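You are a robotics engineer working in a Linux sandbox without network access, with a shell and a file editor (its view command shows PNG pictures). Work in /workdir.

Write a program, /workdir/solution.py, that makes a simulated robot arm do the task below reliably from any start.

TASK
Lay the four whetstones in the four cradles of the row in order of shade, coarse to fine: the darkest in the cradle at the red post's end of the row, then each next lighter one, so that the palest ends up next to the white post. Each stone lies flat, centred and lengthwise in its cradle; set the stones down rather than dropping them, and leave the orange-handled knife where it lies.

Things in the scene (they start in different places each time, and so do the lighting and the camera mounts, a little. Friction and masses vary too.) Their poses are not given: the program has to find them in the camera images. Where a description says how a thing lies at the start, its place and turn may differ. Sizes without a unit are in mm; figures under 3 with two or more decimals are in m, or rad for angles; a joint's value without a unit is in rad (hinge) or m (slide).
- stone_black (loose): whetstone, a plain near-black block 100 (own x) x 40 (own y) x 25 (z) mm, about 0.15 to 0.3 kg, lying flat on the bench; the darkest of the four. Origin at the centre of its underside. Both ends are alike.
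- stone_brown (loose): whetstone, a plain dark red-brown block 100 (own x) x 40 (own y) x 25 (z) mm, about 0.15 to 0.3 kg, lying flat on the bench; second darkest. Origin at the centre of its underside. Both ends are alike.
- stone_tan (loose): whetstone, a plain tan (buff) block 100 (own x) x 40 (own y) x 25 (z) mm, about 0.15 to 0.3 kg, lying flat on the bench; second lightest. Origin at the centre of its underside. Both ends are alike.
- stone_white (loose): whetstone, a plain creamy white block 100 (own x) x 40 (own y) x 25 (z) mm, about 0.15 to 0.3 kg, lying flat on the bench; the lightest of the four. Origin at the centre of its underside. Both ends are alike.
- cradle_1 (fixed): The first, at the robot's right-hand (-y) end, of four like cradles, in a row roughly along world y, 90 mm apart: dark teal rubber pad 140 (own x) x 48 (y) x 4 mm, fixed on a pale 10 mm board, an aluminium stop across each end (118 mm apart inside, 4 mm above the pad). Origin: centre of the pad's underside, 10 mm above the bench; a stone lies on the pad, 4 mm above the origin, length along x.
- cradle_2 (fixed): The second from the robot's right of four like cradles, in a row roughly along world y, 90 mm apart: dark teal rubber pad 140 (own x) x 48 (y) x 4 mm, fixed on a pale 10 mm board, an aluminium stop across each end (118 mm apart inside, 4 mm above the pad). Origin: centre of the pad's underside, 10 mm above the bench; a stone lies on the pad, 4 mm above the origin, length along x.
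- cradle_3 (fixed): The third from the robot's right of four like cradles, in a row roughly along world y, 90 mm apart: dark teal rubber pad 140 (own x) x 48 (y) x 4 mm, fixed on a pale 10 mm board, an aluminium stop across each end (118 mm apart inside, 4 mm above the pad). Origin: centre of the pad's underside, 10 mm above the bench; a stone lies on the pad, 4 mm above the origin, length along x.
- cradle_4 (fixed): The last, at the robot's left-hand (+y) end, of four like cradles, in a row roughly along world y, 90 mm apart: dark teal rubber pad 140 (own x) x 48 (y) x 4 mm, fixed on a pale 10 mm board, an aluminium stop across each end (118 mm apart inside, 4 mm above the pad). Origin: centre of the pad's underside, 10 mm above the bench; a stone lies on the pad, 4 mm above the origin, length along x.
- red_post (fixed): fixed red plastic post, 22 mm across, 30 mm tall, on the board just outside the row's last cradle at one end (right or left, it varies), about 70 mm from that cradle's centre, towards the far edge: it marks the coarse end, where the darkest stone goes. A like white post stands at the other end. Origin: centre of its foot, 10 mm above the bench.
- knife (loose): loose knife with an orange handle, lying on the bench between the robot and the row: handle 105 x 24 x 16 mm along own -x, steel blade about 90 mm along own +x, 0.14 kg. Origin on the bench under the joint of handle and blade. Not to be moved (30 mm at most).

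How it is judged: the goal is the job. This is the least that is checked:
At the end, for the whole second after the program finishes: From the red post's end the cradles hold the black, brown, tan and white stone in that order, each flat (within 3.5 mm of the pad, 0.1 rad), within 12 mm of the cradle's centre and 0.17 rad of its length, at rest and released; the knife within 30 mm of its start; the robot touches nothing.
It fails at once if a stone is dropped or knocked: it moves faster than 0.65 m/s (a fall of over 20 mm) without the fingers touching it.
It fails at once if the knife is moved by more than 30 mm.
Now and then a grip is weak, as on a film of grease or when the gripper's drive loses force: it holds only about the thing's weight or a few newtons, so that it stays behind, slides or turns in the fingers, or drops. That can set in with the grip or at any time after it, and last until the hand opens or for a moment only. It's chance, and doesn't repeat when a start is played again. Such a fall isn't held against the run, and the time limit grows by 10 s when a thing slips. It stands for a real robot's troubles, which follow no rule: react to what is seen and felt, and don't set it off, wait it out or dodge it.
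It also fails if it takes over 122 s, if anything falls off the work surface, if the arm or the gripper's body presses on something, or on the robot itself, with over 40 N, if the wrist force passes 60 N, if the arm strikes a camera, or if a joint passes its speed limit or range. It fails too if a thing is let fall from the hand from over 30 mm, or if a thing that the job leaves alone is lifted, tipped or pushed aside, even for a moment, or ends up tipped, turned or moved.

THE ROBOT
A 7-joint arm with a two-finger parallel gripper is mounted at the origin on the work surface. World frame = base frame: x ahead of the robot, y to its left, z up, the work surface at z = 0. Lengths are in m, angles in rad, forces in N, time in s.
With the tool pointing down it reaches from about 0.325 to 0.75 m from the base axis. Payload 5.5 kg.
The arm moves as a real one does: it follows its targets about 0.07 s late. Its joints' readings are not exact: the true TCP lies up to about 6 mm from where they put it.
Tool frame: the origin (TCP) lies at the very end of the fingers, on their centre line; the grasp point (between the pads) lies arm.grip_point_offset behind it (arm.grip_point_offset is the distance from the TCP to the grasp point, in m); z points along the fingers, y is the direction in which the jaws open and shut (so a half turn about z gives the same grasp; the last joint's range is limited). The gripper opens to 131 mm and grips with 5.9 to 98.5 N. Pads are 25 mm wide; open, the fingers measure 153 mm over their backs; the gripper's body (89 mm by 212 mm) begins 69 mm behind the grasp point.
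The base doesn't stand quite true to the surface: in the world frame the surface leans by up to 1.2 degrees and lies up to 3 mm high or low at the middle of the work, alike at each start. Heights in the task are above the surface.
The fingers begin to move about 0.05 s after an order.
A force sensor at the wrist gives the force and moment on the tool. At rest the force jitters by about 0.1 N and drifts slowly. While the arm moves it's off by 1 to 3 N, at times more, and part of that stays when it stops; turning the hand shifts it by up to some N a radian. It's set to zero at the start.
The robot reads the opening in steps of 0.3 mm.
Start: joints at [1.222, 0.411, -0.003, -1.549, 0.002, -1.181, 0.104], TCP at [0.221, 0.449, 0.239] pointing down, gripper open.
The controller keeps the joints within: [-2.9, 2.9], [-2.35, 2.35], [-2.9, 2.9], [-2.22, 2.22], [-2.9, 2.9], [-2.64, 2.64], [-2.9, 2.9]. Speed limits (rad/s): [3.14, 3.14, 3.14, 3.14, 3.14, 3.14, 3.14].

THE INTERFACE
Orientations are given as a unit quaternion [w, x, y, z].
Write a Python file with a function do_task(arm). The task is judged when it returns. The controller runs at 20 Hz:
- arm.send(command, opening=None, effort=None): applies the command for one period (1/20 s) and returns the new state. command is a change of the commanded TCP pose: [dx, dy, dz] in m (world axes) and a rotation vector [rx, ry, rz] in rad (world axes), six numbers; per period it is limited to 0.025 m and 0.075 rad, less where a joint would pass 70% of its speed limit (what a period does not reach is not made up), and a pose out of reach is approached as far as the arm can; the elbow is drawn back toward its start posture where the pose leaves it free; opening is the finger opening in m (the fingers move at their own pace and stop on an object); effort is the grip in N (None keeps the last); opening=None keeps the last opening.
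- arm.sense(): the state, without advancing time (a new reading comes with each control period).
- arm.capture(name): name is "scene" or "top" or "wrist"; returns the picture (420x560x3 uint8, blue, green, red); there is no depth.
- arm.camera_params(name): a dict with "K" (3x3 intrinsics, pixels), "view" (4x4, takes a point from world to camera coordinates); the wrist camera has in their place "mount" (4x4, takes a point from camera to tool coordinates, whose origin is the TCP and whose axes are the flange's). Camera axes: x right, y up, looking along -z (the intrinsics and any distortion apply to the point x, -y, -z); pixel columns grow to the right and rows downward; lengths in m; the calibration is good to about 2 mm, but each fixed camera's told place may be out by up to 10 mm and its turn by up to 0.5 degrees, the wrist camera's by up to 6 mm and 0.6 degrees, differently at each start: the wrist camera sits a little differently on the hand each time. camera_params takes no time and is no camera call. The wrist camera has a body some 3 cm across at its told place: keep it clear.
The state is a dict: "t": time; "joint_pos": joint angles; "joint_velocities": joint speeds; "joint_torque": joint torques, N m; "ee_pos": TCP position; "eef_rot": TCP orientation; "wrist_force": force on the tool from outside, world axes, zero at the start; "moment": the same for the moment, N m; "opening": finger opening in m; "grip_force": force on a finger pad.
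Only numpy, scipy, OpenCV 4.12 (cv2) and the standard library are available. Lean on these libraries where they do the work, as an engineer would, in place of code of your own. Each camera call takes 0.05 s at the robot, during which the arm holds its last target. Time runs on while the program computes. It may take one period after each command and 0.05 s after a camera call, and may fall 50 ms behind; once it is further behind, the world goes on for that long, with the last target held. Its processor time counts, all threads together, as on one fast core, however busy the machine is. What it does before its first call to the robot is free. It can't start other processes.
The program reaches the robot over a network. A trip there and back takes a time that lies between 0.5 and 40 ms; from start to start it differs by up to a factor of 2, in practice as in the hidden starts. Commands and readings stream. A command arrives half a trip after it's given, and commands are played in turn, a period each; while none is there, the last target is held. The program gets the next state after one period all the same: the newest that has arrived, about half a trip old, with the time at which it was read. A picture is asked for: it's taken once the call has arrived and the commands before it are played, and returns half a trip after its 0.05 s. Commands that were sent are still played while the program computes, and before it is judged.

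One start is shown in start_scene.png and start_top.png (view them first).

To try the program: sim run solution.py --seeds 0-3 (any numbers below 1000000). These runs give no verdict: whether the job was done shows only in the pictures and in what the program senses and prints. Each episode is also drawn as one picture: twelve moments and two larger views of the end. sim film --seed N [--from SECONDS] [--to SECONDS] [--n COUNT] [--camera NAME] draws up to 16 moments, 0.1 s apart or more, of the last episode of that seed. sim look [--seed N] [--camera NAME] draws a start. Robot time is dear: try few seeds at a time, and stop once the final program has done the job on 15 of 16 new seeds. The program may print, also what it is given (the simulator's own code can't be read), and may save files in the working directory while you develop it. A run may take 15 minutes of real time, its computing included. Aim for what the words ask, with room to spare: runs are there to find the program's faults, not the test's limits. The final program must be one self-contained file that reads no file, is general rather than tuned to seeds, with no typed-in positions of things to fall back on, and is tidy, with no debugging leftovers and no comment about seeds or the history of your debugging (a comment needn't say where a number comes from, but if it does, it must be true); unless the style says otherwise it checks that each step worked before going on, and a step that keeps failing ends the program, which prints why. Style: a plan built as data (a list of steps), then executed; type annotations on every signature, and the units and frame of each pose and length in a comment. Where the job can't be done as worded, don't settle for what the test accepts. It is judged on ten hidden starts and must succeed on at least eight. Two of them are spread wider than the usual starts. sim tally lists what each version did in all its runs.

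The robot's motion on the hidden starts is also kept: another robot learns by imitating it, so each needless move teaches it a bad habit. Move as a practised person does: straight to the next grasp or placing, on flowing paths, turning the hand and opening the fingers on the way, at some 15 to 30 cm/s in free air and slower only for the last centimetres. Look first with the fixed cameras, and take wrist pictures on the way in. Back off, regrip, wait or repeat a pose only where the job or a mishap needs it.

View /workdir/start_scene.png

View /workdir/start_top.png

```bash
cd /workdir; ls -la; sim --help; sim run --help; sim look --help; sim film --help; python3 -V; nproc
```

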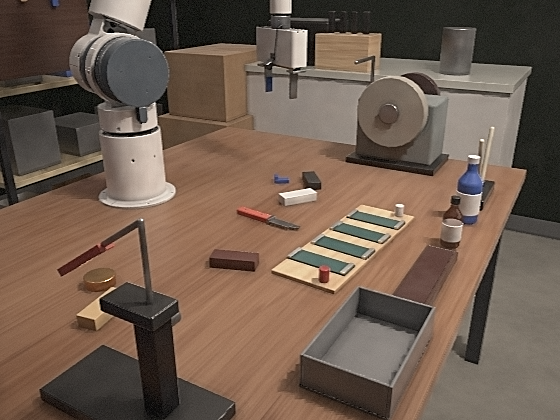

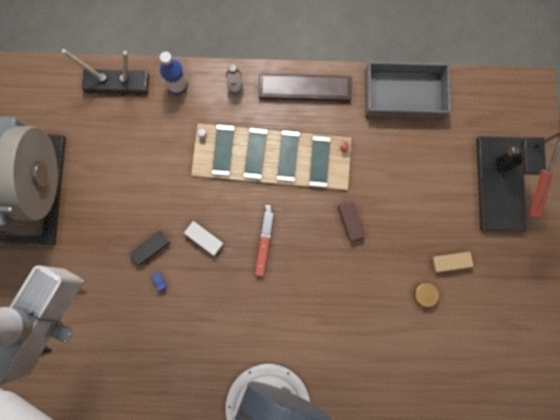

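```text
total 672
drwxr-xr-x  3 agent agent   4096 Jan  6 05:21 .
drwxr-xr-x 23 root  root    4096 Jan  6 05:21 ..
drwxr-xr-x  2 agent agent   4096 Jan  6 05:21 pics
-rw-r--r--  1 agent agent 373742 Jan  1  1970 start_scene.png
-rw-r--r--  1 agent agent 298870 Jan  1  1970 start_top.png
usage: sim [-h] {run,look,film,tally} ...

positional arguments:
  {run,look,film,tally}

options:
  -h, --help            show this help message and exit
usage: sim run [-h] [--seeds SEEDS] [--film] program

positional arguments:
  program

options:
  -h, --help     show this help message and exit
  --seeds SEEDS
  --film
usage: sim look [-h] [--seed SEED] [--camera CAMERA]

options:
  -h, --help       show this help message and exit
  --seed SEED
  --camera CAMERA
usage: sim film [-h] [--seed SEED] [--from START] [--to STOP] [--n N]
                [--camera CAMERA]

options:
  -h, --help       show this help message and exit
  --seed SEED
  --from START
  --to STOP
  --n N
  --camera CAMERA
Python 3.13.15
4
```

```bash
cd /workdir; for s in 0 1 2 3 4 5 6 7; do sim look --seed $s --camera top; done; sim look --seed 0 --camera wrist; sim look --seed 0 --camera scene; ls -la pics
```

```text
picture: /workdir/pics/look_1.png
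picture: /workdir/pics/look_2.png
picture: /workdir/pics/look_3.png
picture: /workdir/pics/look_4.png
picture: /workdir/pics/look_5.png
picture: /workdir/pics/look_6.png
picture: /workdir/pics/look_7.png
picture: /workdir/pics/look_8.png
picture: /workdir/pics/look_9.png
picture: /workdir/pics/look_10.png
total 3068
drwxr-xr-x 2 agent agent   4096 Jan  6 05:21 .
drwxr-xr-x 3 agent agent   4096 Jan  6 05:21 ..
-rw-r--r-- 1 agent agent 302925 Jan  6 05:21 look_1.png
-rw-r--r-- 1 agent agent 371130 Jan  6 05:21 look_10.png
-rw-r--r-- 1 agent agent 306237 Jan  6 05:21 look_2.png
-rw-r--r-- 1 agent agent 303368 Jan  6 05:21 look_3.png
-rw-r--r-- 1 agent agent 303809 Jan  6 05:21 look_4.png
-rw-r--r-- 1 agent agent 300769 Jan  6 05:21 look_5.png
-rw-r--r-- 1 agent agent 302419 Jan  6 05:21 look_6.png
-rw-r--r-- 1 agent agent 313679 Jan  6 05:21 look_7.png
-rw-r--r-- 1 agent agent 301649 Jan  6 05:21 look_8.png
-rw-r--r-- 1 agent agent 309083 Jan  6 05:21 look_9.png
```

```bash
cd /workdir; python3 -c "
import cv2,numpy as np
I=[cv2.imread(f'pics/look_{i}.png') for i in range(1,10)]
print([i.shape for i in I])
cv2.imwrite('m.png',np.vstack([np.hstack(I[i:i+3]) for i in (0,3,6)]))"
```

View /workdir/m.png

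```text
[(420, 560, 3), (420, 560, 3), (420, 560, 3), (420, 560, 3), (420, 560, 3), (420, 560, 3), (420, 560, 3), (420, 560, 3), (420, 560, 3)]
```

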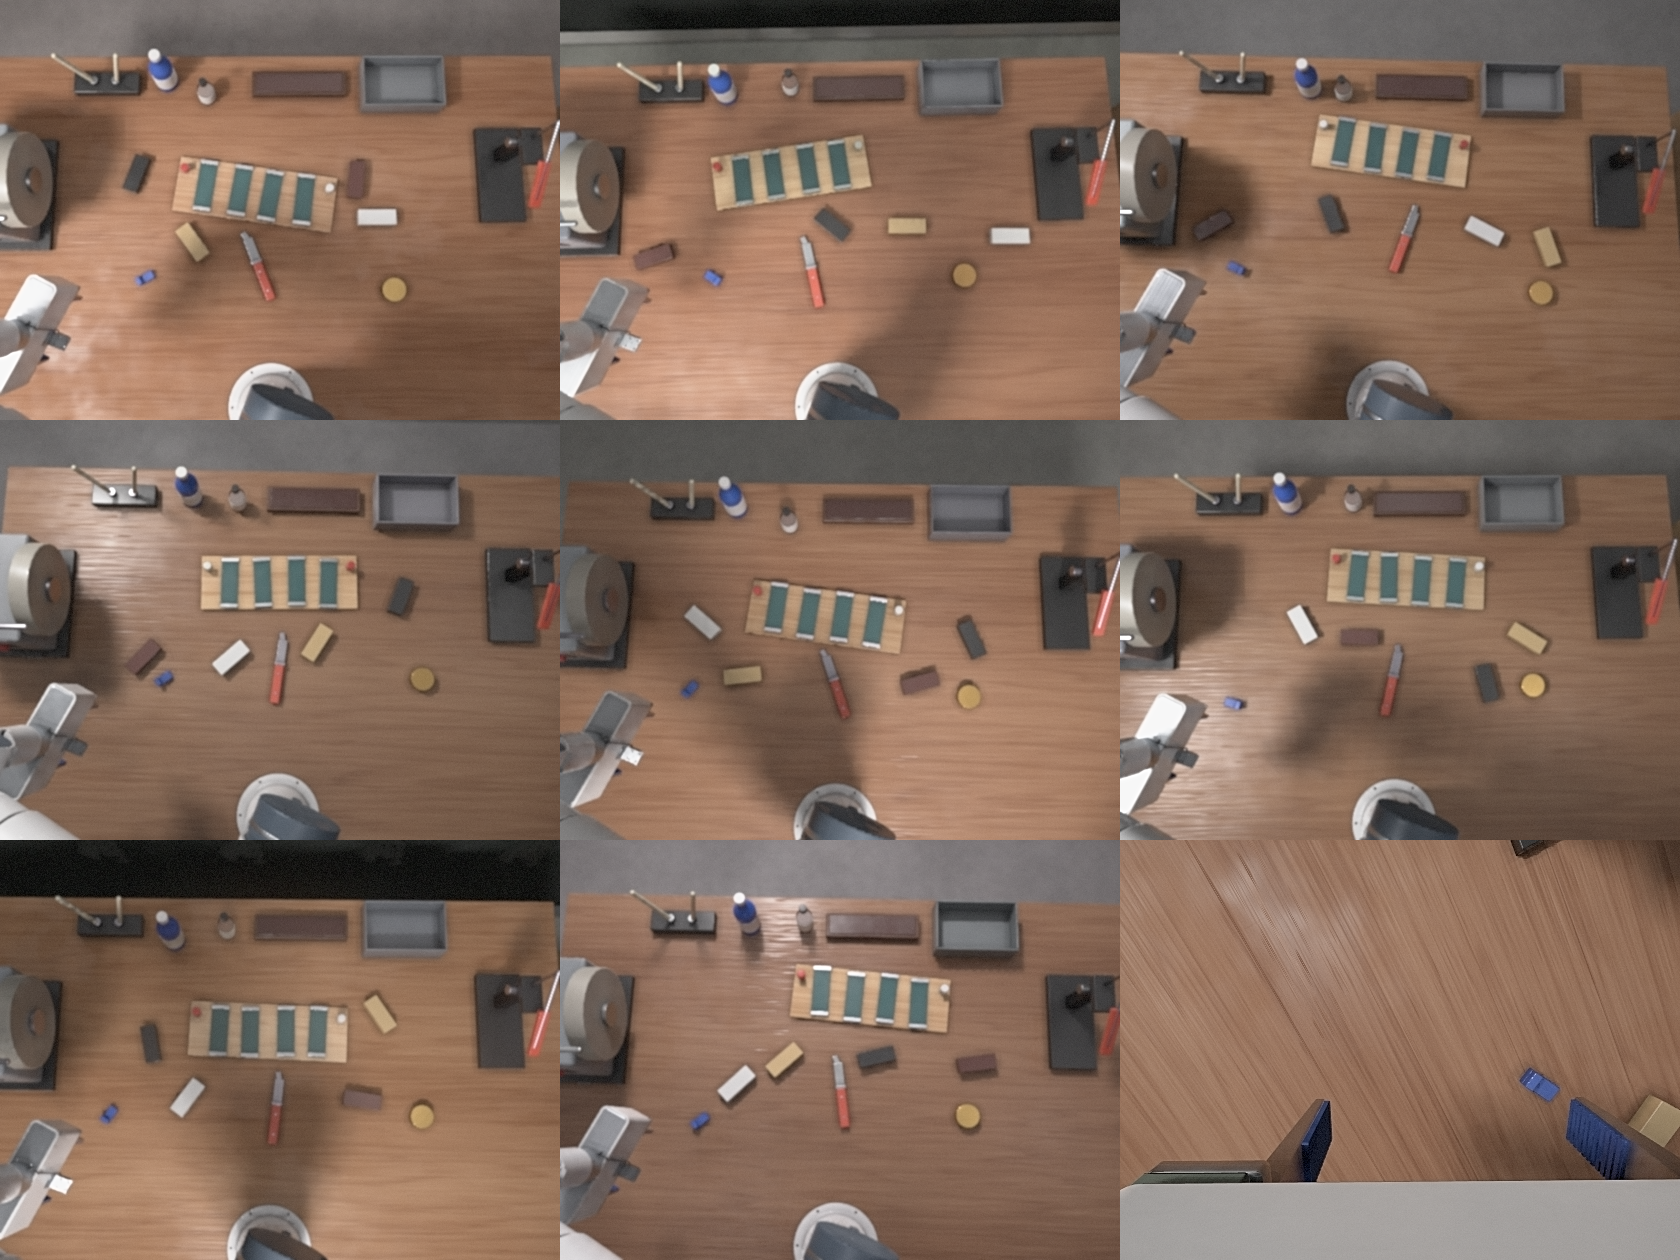

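```bash
cd /workdir; mkdir -p d; cat > probe.py <<'E'
import numpy as np, pickle, time
def do_task(arm):
    s=arm.sense(); print(s, arm.grip_point_offset, [a for a in dir(arm) if a[0]!='_'])
    D={'s':s}
    for n in ('top','scene','wrist'):
        D[n]=arm.capture(n); D[n+'_p']=arm.camera_params(n); print(n,D[n+'_p'],arm.sense()['t'])
    pickle.dump(D,open(f'/workdir/d/p_{time.time_ns()}.pkl','wb'))
E
sim run probe.py --seeds 0; ls d pics
```

```text
seed 0: ran (1.52 s)
  peaks (forces smoothed over 0.04 s; joint_speed as a share of its limit): {'wrist_N': 0.13, 'joint_speed': 0.0}
  printed:
    {'t': 0.0, 'joint_pos': array([ 1.22170804,  0.41147978, -0.00216967, -1.54924054,  0.00274663,
           -1.18116003,  0.1039106 ]), 'joint_velocities': array([-5.61871607e-04, -8.55774138e-04, -2.07072621e-04,  6.69851426e-04,
            8.14060651e-04,  2.10748400e-03, -7.63571252e-05]), 'joint_torque': array([-6.39469199e-01, -8.26930840e+01, -4.77247344e+00,  3.01802051e+01,
           -1.90762708e+00,  6.56761636e-02,  3.09422442e-02]), 'ee_pos': array([0.21948526, 0.44916442, 0.23825119]), 'eef_rot': array([-5.71827432e-04,  8.48642262e-01,  5.28966531e-01, -6.26976554e-04]), 'wrist_force': array([0., 0., 0.]), 'moment': array([-0.00197271, -0.00127602, -0.00296727]), 'grip_force': 0.0, 'opening': 0.131054} 0.0115 ['Unreachable', 'camera_params', 'capture', 'grip_point_offset', 'send', 'sense']
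    top {'K': array([[490.15894417,   0.        , 272.35085022],
           [  0.        , 490.15894417, 211.79545625],
           [  0.        ,   0.        ,   1.        ]]), 'view': array([[-1.01079898e-02, -9.99810665e-01,  1.66271931e-02,
             2.70264829e-04],
           [ 9.89729834e-01, -7.63214801e-03,  1.42746648e-01,
            -5.03100968e-01],
           [-1.42592719e-01,  1.78993108e-02,  9.89619589e-01,
            -1.25600079e+00],
           [ 0.00000000e+00,  0.00000000e+00,  0.00000000e+00,
             1.00000000e+00]])} 0.0667
    scene {'K': array([[521.788402  ,   0.        , 281.84491399],
           [  0.        , 521.788402  , 209.47627044],
           [  0.        ,   0.        ,   1.        ]]), 'view': array([[ 0.88125392,  0.47248974, -0.01204012, -0.43591098],
           [-0.19520388,  0.38704392,  0.90116172,  0.05071124],
           [ 0.43044973, -0.79180203,  0.4333158 , -1.50759827],
           [ 0.        ,  0.        ,  0.        ,  1.        ]])} 0.1333
    wrist {'K': array([[352.6394075 ,   0.        , 281.36050857],
           [  0.        , 352.6394075 , 219.52360109],
           [  0.        ,   0.        ,   1.        ]]), 'mount': array([[ 1.30754841e-03,  9.63983964e-01,  2.65957154e-01,
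             8.04183927e-02],
           [ 9.99998994e-01, -1.40677415e-03,  1.82588147e-04,
            -2.42980880e-02],
           [ 5.50153695e-04,  2.65956648e-01, -9.63984833e-01,
            -1.81745772e-01],
           [ 0.00000000e+00,  0.00000000e+00,  0.00000000e+00,
             1.00000000e+00]])} 0.2083
1 run
d:
p_1799212921899187979.pkl

pics:
look_1.png
look_10.png
look_2.png
look_3.png
look_4.png
look_5.png
look_6.png
look_7.png
look_8.png
look_9.png
```

```bash
cd /workdir; sed -i 's/; print(s, arm.grip.*$//; s/; print(n,D.*$//' probe.py; sim run probe.py --seeds 1-9 | grep seed; python3 -c "
import pickle,glob,numpy as np,cv2
np.set_printoptions(precision=4,suppress=True,linewidth=200)
Ds=[pickle.load(open(f,'rb')) for f in sorted(glob.glob('d/p_*'))]
for D in Ds:
  for n in ('top','scene'):
    p=D[n+'_p']; T=np.linalg.inv(p['view']); print(n,p['K'][[0,0,1],[0,2,2]],T[:3,3],T[:3,2],end=' ')
  p=D['wrist_p']; print(p['K'][[0,0,1],[0,2,2]],p['mount'][:3,3],p['mount'][:3,2],D['s']['ee_pos'])
for n in ('scene','wrist'):
  I=[D[n] for D in Ds]
  cv2.imwrite(n+'.png',np.vstack([np.hstack(I[i:i+3]) for i in (0,3,6)]))
"
```

View /workdir/scene.png

View /workdir/wrist.png

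```text
seed 1: ran (1.51 s)
seed 2: ran (1.49 s)
seed 3: ran (1.5 s)
seed 4: ran (1.51 s)
seed 5: ran (1.48 s)
seed 6: ran (1.52 s)
seed 7: ran (1.49 s)
seed 8: ran (1.49 s)
seed 9: ran (1.5 s)
top [490.1589 272.3509 211.7955] [0.3188 0.0189 1.3148] [-0.1426  0.0179  0.9896] scene [521.7884 281.8449 209.4763] [ 1.043  -1.0074  0.6023] [ 0.4304 -0.7918  0.4333] [352.6394 281.3605 219.5236] [ 0.0804 -0.0243 -0.1817] [ 0.266   0.0002 -0.964 ] [0.2195 0.4492 0.2383]
top [490.1589 272.3509 211.7955] [0.2965 0.0313 1.3326] [-0.1506  0.0114  0.9885] scene [521.7884 281.8449 209.4763] [ 1.0473 -1.0283  0.5604] [ 0.4307 -0.806   0.406 ] [352.6394 281.3605 219.5236] [ 0.0804 -0.0243 -0.1817] [ 0.266   0.0002 -0.964 ] [0.2195 0.4492 0.2382]
top [490.1589 272.3509 211.7955] [0.3241 0.0299 1.3423] [-0.1197  0.0089  0.9928] scene [521.7884 281.8449 209.4763] [ 1.0614 -1.0128  0.5857] [ 0.4394 -0.7851  0.4366] [352.6394 281.3605 219.5236] [ 0.0804 -0.0243 -0.1817] [ 0.266   0.0002 -0.964 ] [0.2195 0.4492 0.2382]
top [490.1589 272.3509 211.7955] [0.3115 0.0465 1.3421] [-0.1487  0.0362  0.9882] scene [521.7884 281.8449 209.4763] [ 1.0609 -0.9983  0.5839] [ 0.4425 -0.7863  0.4311] [352.6394 281.3605 219.5236] [ 0.0804 -0.0243 -0.1817] [ 0.266   0.0002 -0.964 ] [0.2195 0.4492 0.2382]
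top [490.1589 272.3509 211.7955] [0.2984 0.0176 1.3344] [-0.1521  0.0013  0.9884] scene [521.7884 281.8449 209.4763] [ 1.0586 -0.9889  0.5884] [ 0.4546 -0.7865  0.418 ] [352.6394 281.3605 219.5236] [ 0.0804 -0.0243 -0.1817] [ 0.266   0.0002 -0.964 ] [0.2195 0.4492 0.2382]
top [490.1589 272.3509 211.7955] [0.3085 0.0417 1.3229] [-0.1396  0.0326  0.9897] scene [521.7884 281.8449 209.4763] [ 1.0511 -1.0173  0.5866] [ 0.428  -0.799   0.4223] [352.6394 281.3605 219.5236] [ 0.0804 -0.0243 -0.1817] [ 0.266   0.0002 -0.964 ] [0.2195 0.4492 0.2382]
top [490.1589 272.3509 211.7955] [0.2922 0.0195 1.3179] [-0.1578  0.      0.9875] scene [521.7884 281.8449 209.4763] [ 1.0359 -1.0219  0.561 ] [ 0.4244 -0.806   0.4126] [352.6394 281.3605 219.5236] [ 0.0804 -0.0243 -0.1817] [ 0.266   0.0002 -0.964 ] [0.2195 0.4492 0.2382]
top [490.1589 272.3509 211.7955] [0.3339 0.0167 1.3284] [-0.1302  0.0189  0.9913] scene [521.7884 281.8449 209.4763] [ 1.0455 -1.0099  0.5943] [ 0.4322 -0.7942  0.427 ] [352.6394 281.3605 219.5236] [ 0.0804 -0.0243 -0.1817] [ 0.266   0.0002 -0.964 ] [0.2195 0.4492 0.2383]
top [490.1589 272.3509 211.7955] [0.3304 0.0365 1.3315] [-0.1292  0.0381  0.9909] scene [521.7884 281.8449 209.4763] [ 1.0783 -1.0064  0.56  ] [ 0.4619 -0.7877  0.4076] [352.6394 281.3605 219.5236] [ 0.0804 -0.0243 -0.1817] [ 0.266   0.0002 -0.964 ] [0.2195 0.4492 0.2383]
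top [490.1589 272.3509 211.7955] [0.3115 0.0316 1.3392] [-0.1523  0.0204  0.9881] scene [521.7884 281.8449 209.4763] [ 1.0479 -0.9986  0.573 ] [ 0.4307 -0.8068  0.4044] [352.6394 281.3605 219.5236] [ 0.0804 -0.0243 -0.1817] [ 0.266   0.0002 -0.964 ] [0.2195 0.4492 0.2383]
```

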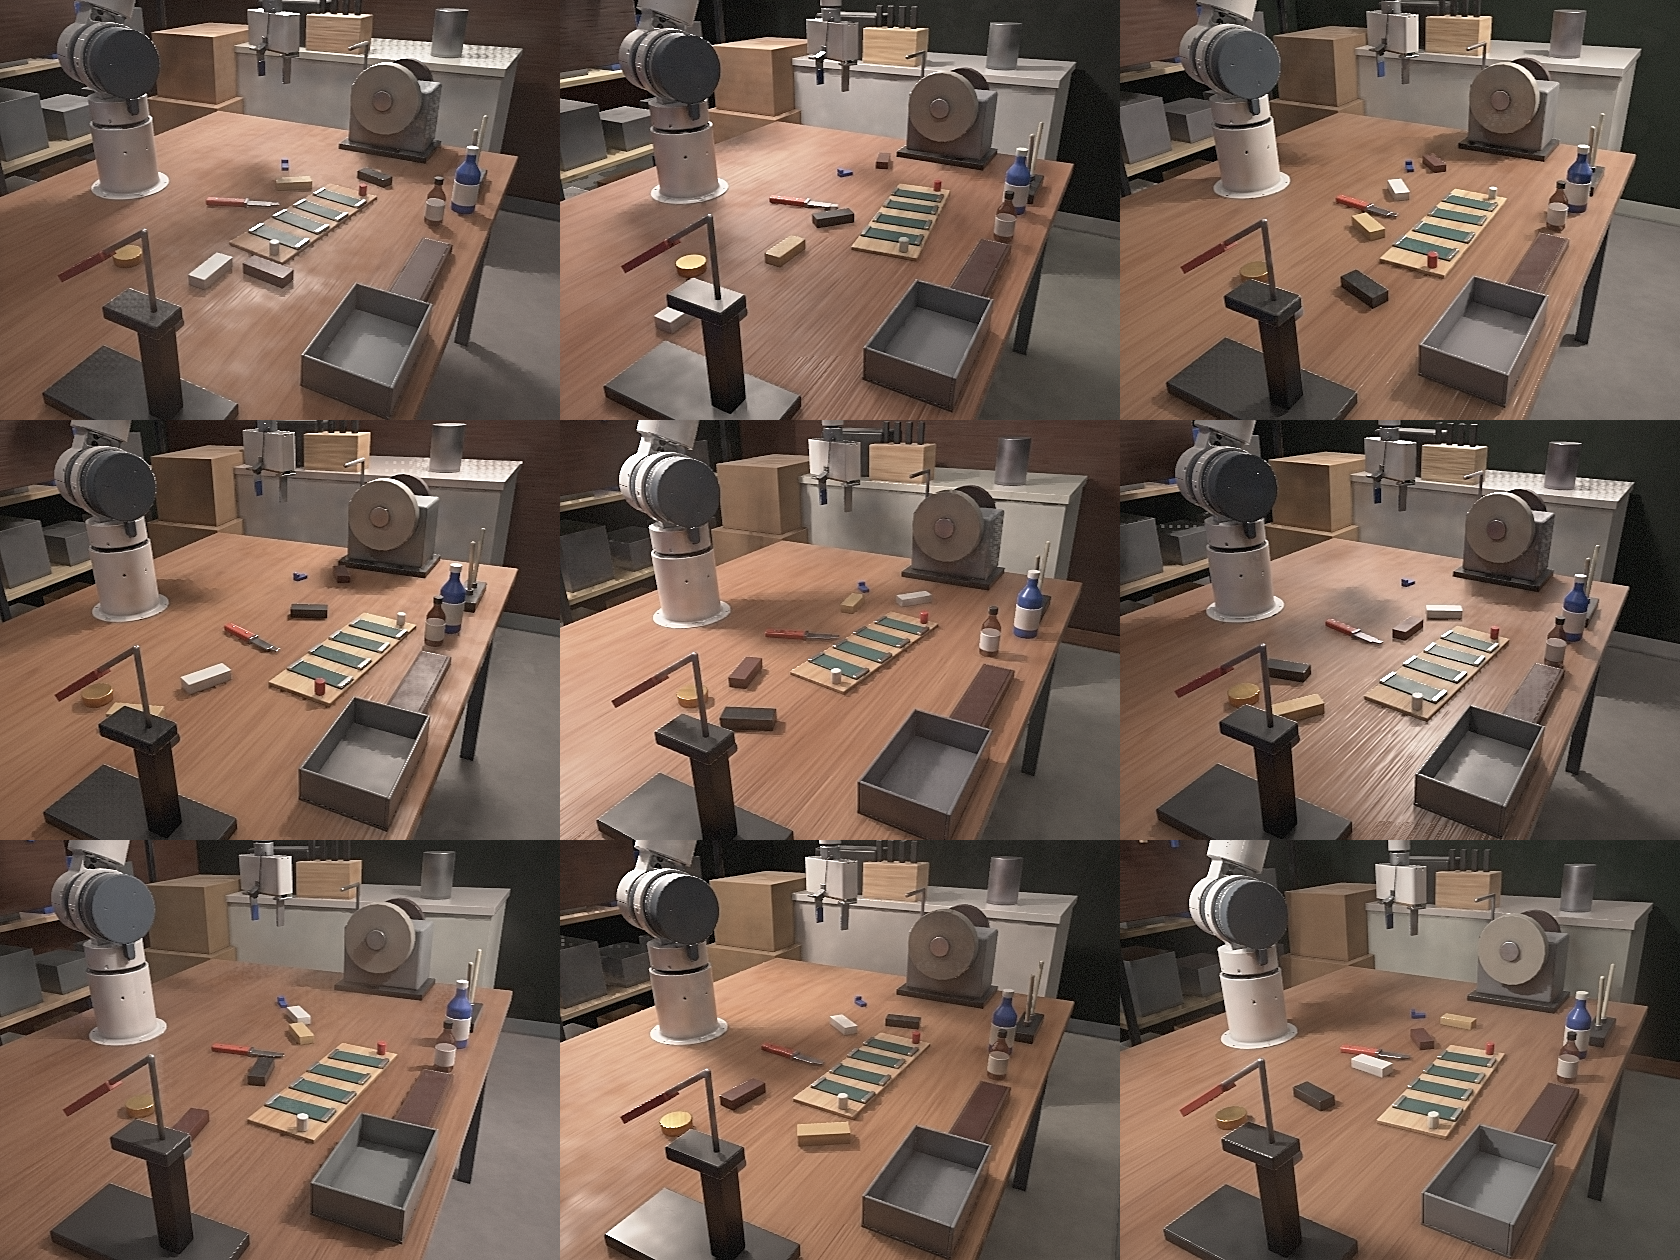

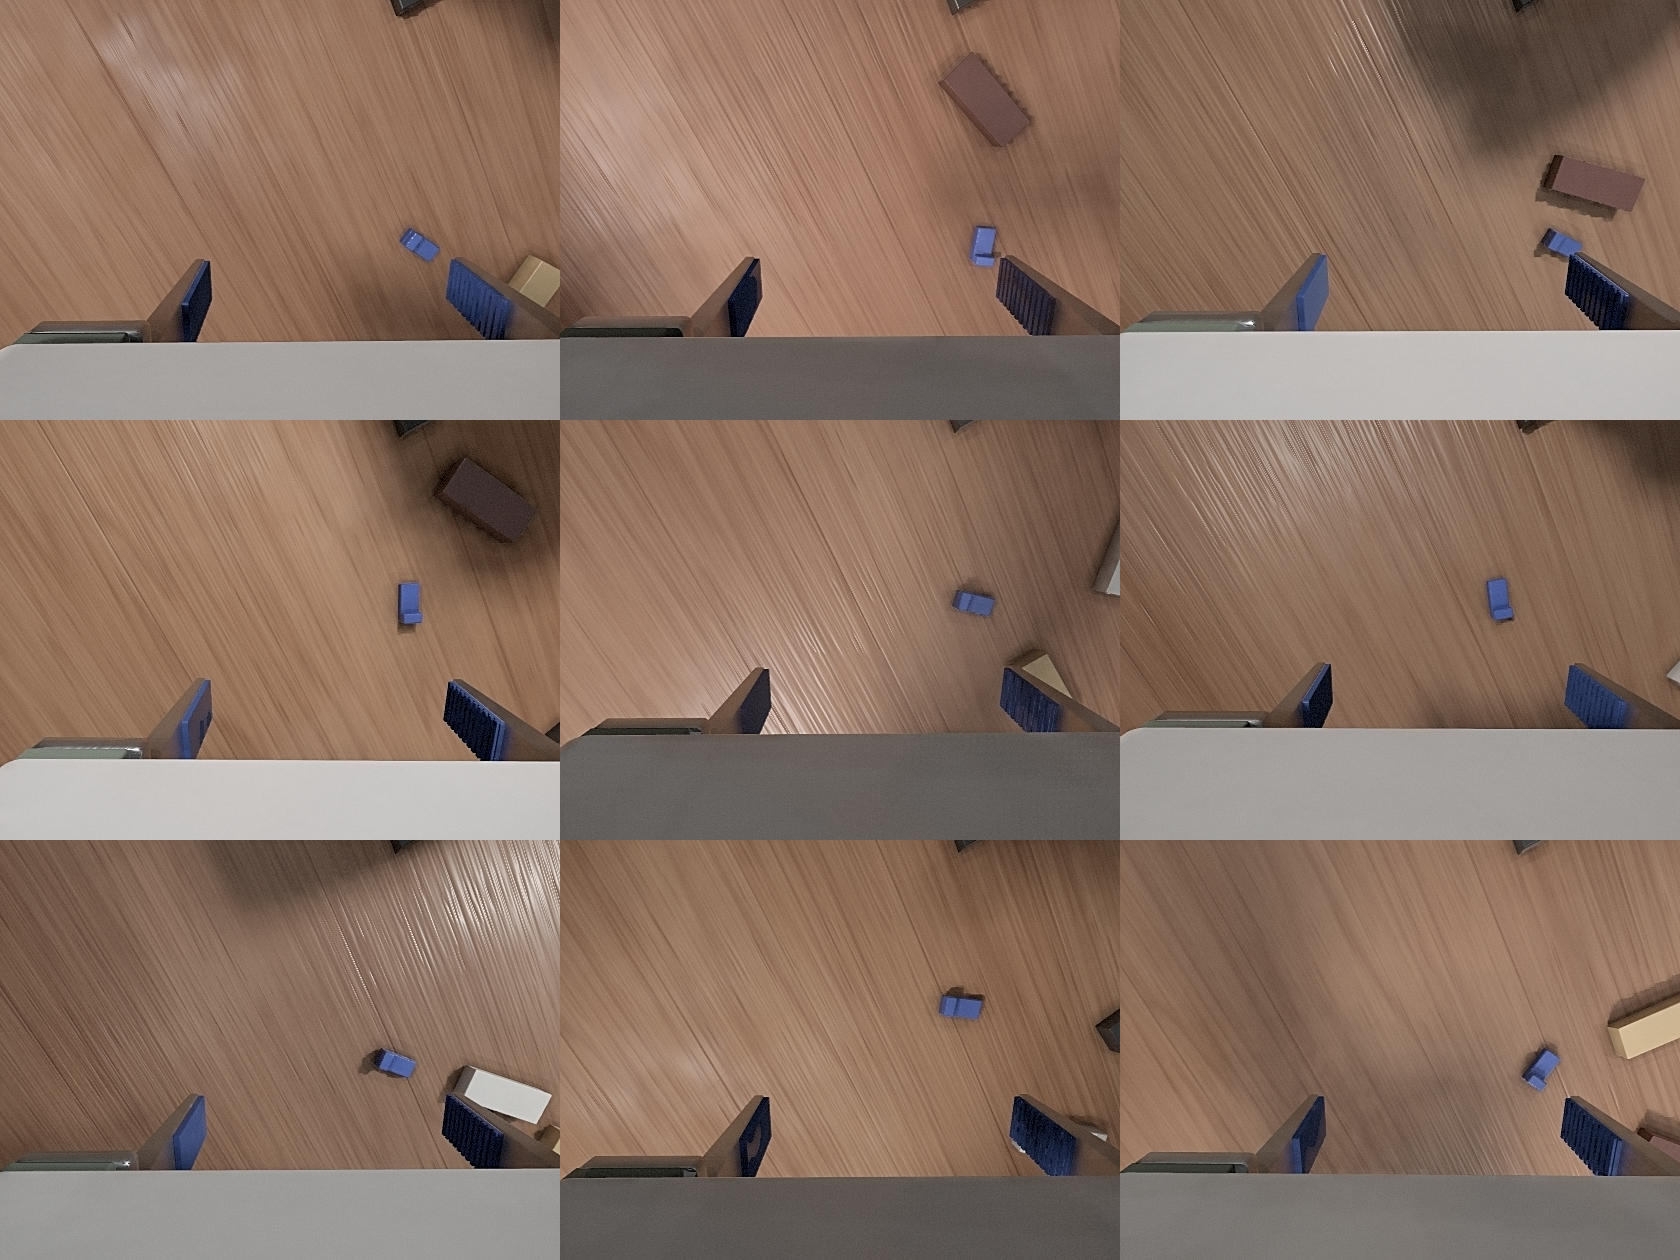

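```bash
cd /workdir; cat > t1.py <<'E'
import pickle,glob,numpy as np,cv2
Ds=[pickle.load(open(f,'rb')) for f in sorted(glob.glob('d/p_*'))]
def rect(img,p,z,res=0.002):
    P=p['K']@np.diag([1,-1,-1])@p['view'][:3]
    A=np.array([[0,-res,0.9],[-res,0,0.75],[0,0,z],[0,0,1]])
    return cv2.warpPerspective(img,P@A,(750,400),flags=cv2.INTER_CUBIC|cv2.WARP_INVERSE_MAP)
I=[rect(D['top'],D['top_p'],0.02) for D in Ds]
for i in I:
    for x in range(0,400,50): i[x,::4]=255
    for x in range(25,750,50): i[::4,x]=255
cv2.imwrite('m.png',np.vstack([np.hstack(I[i:i+2]) for i in (0,2,4,6)]))
cv2.imwrite('m2.png',np.hstack([cv2.resize(Ds[1]['scene'][30:200,300:470],None,fx=4,fy=4,interpolation=cv2.INTER_CUBIC),cv2.resize(Ds[1]['top'][100:270,0:170],None,fx=4,fy=4,interpolation=cv2.INTER_CUBIC)]))
E
python3 t1.py
```

View /workdir/m.png

View /workdir/m2.png

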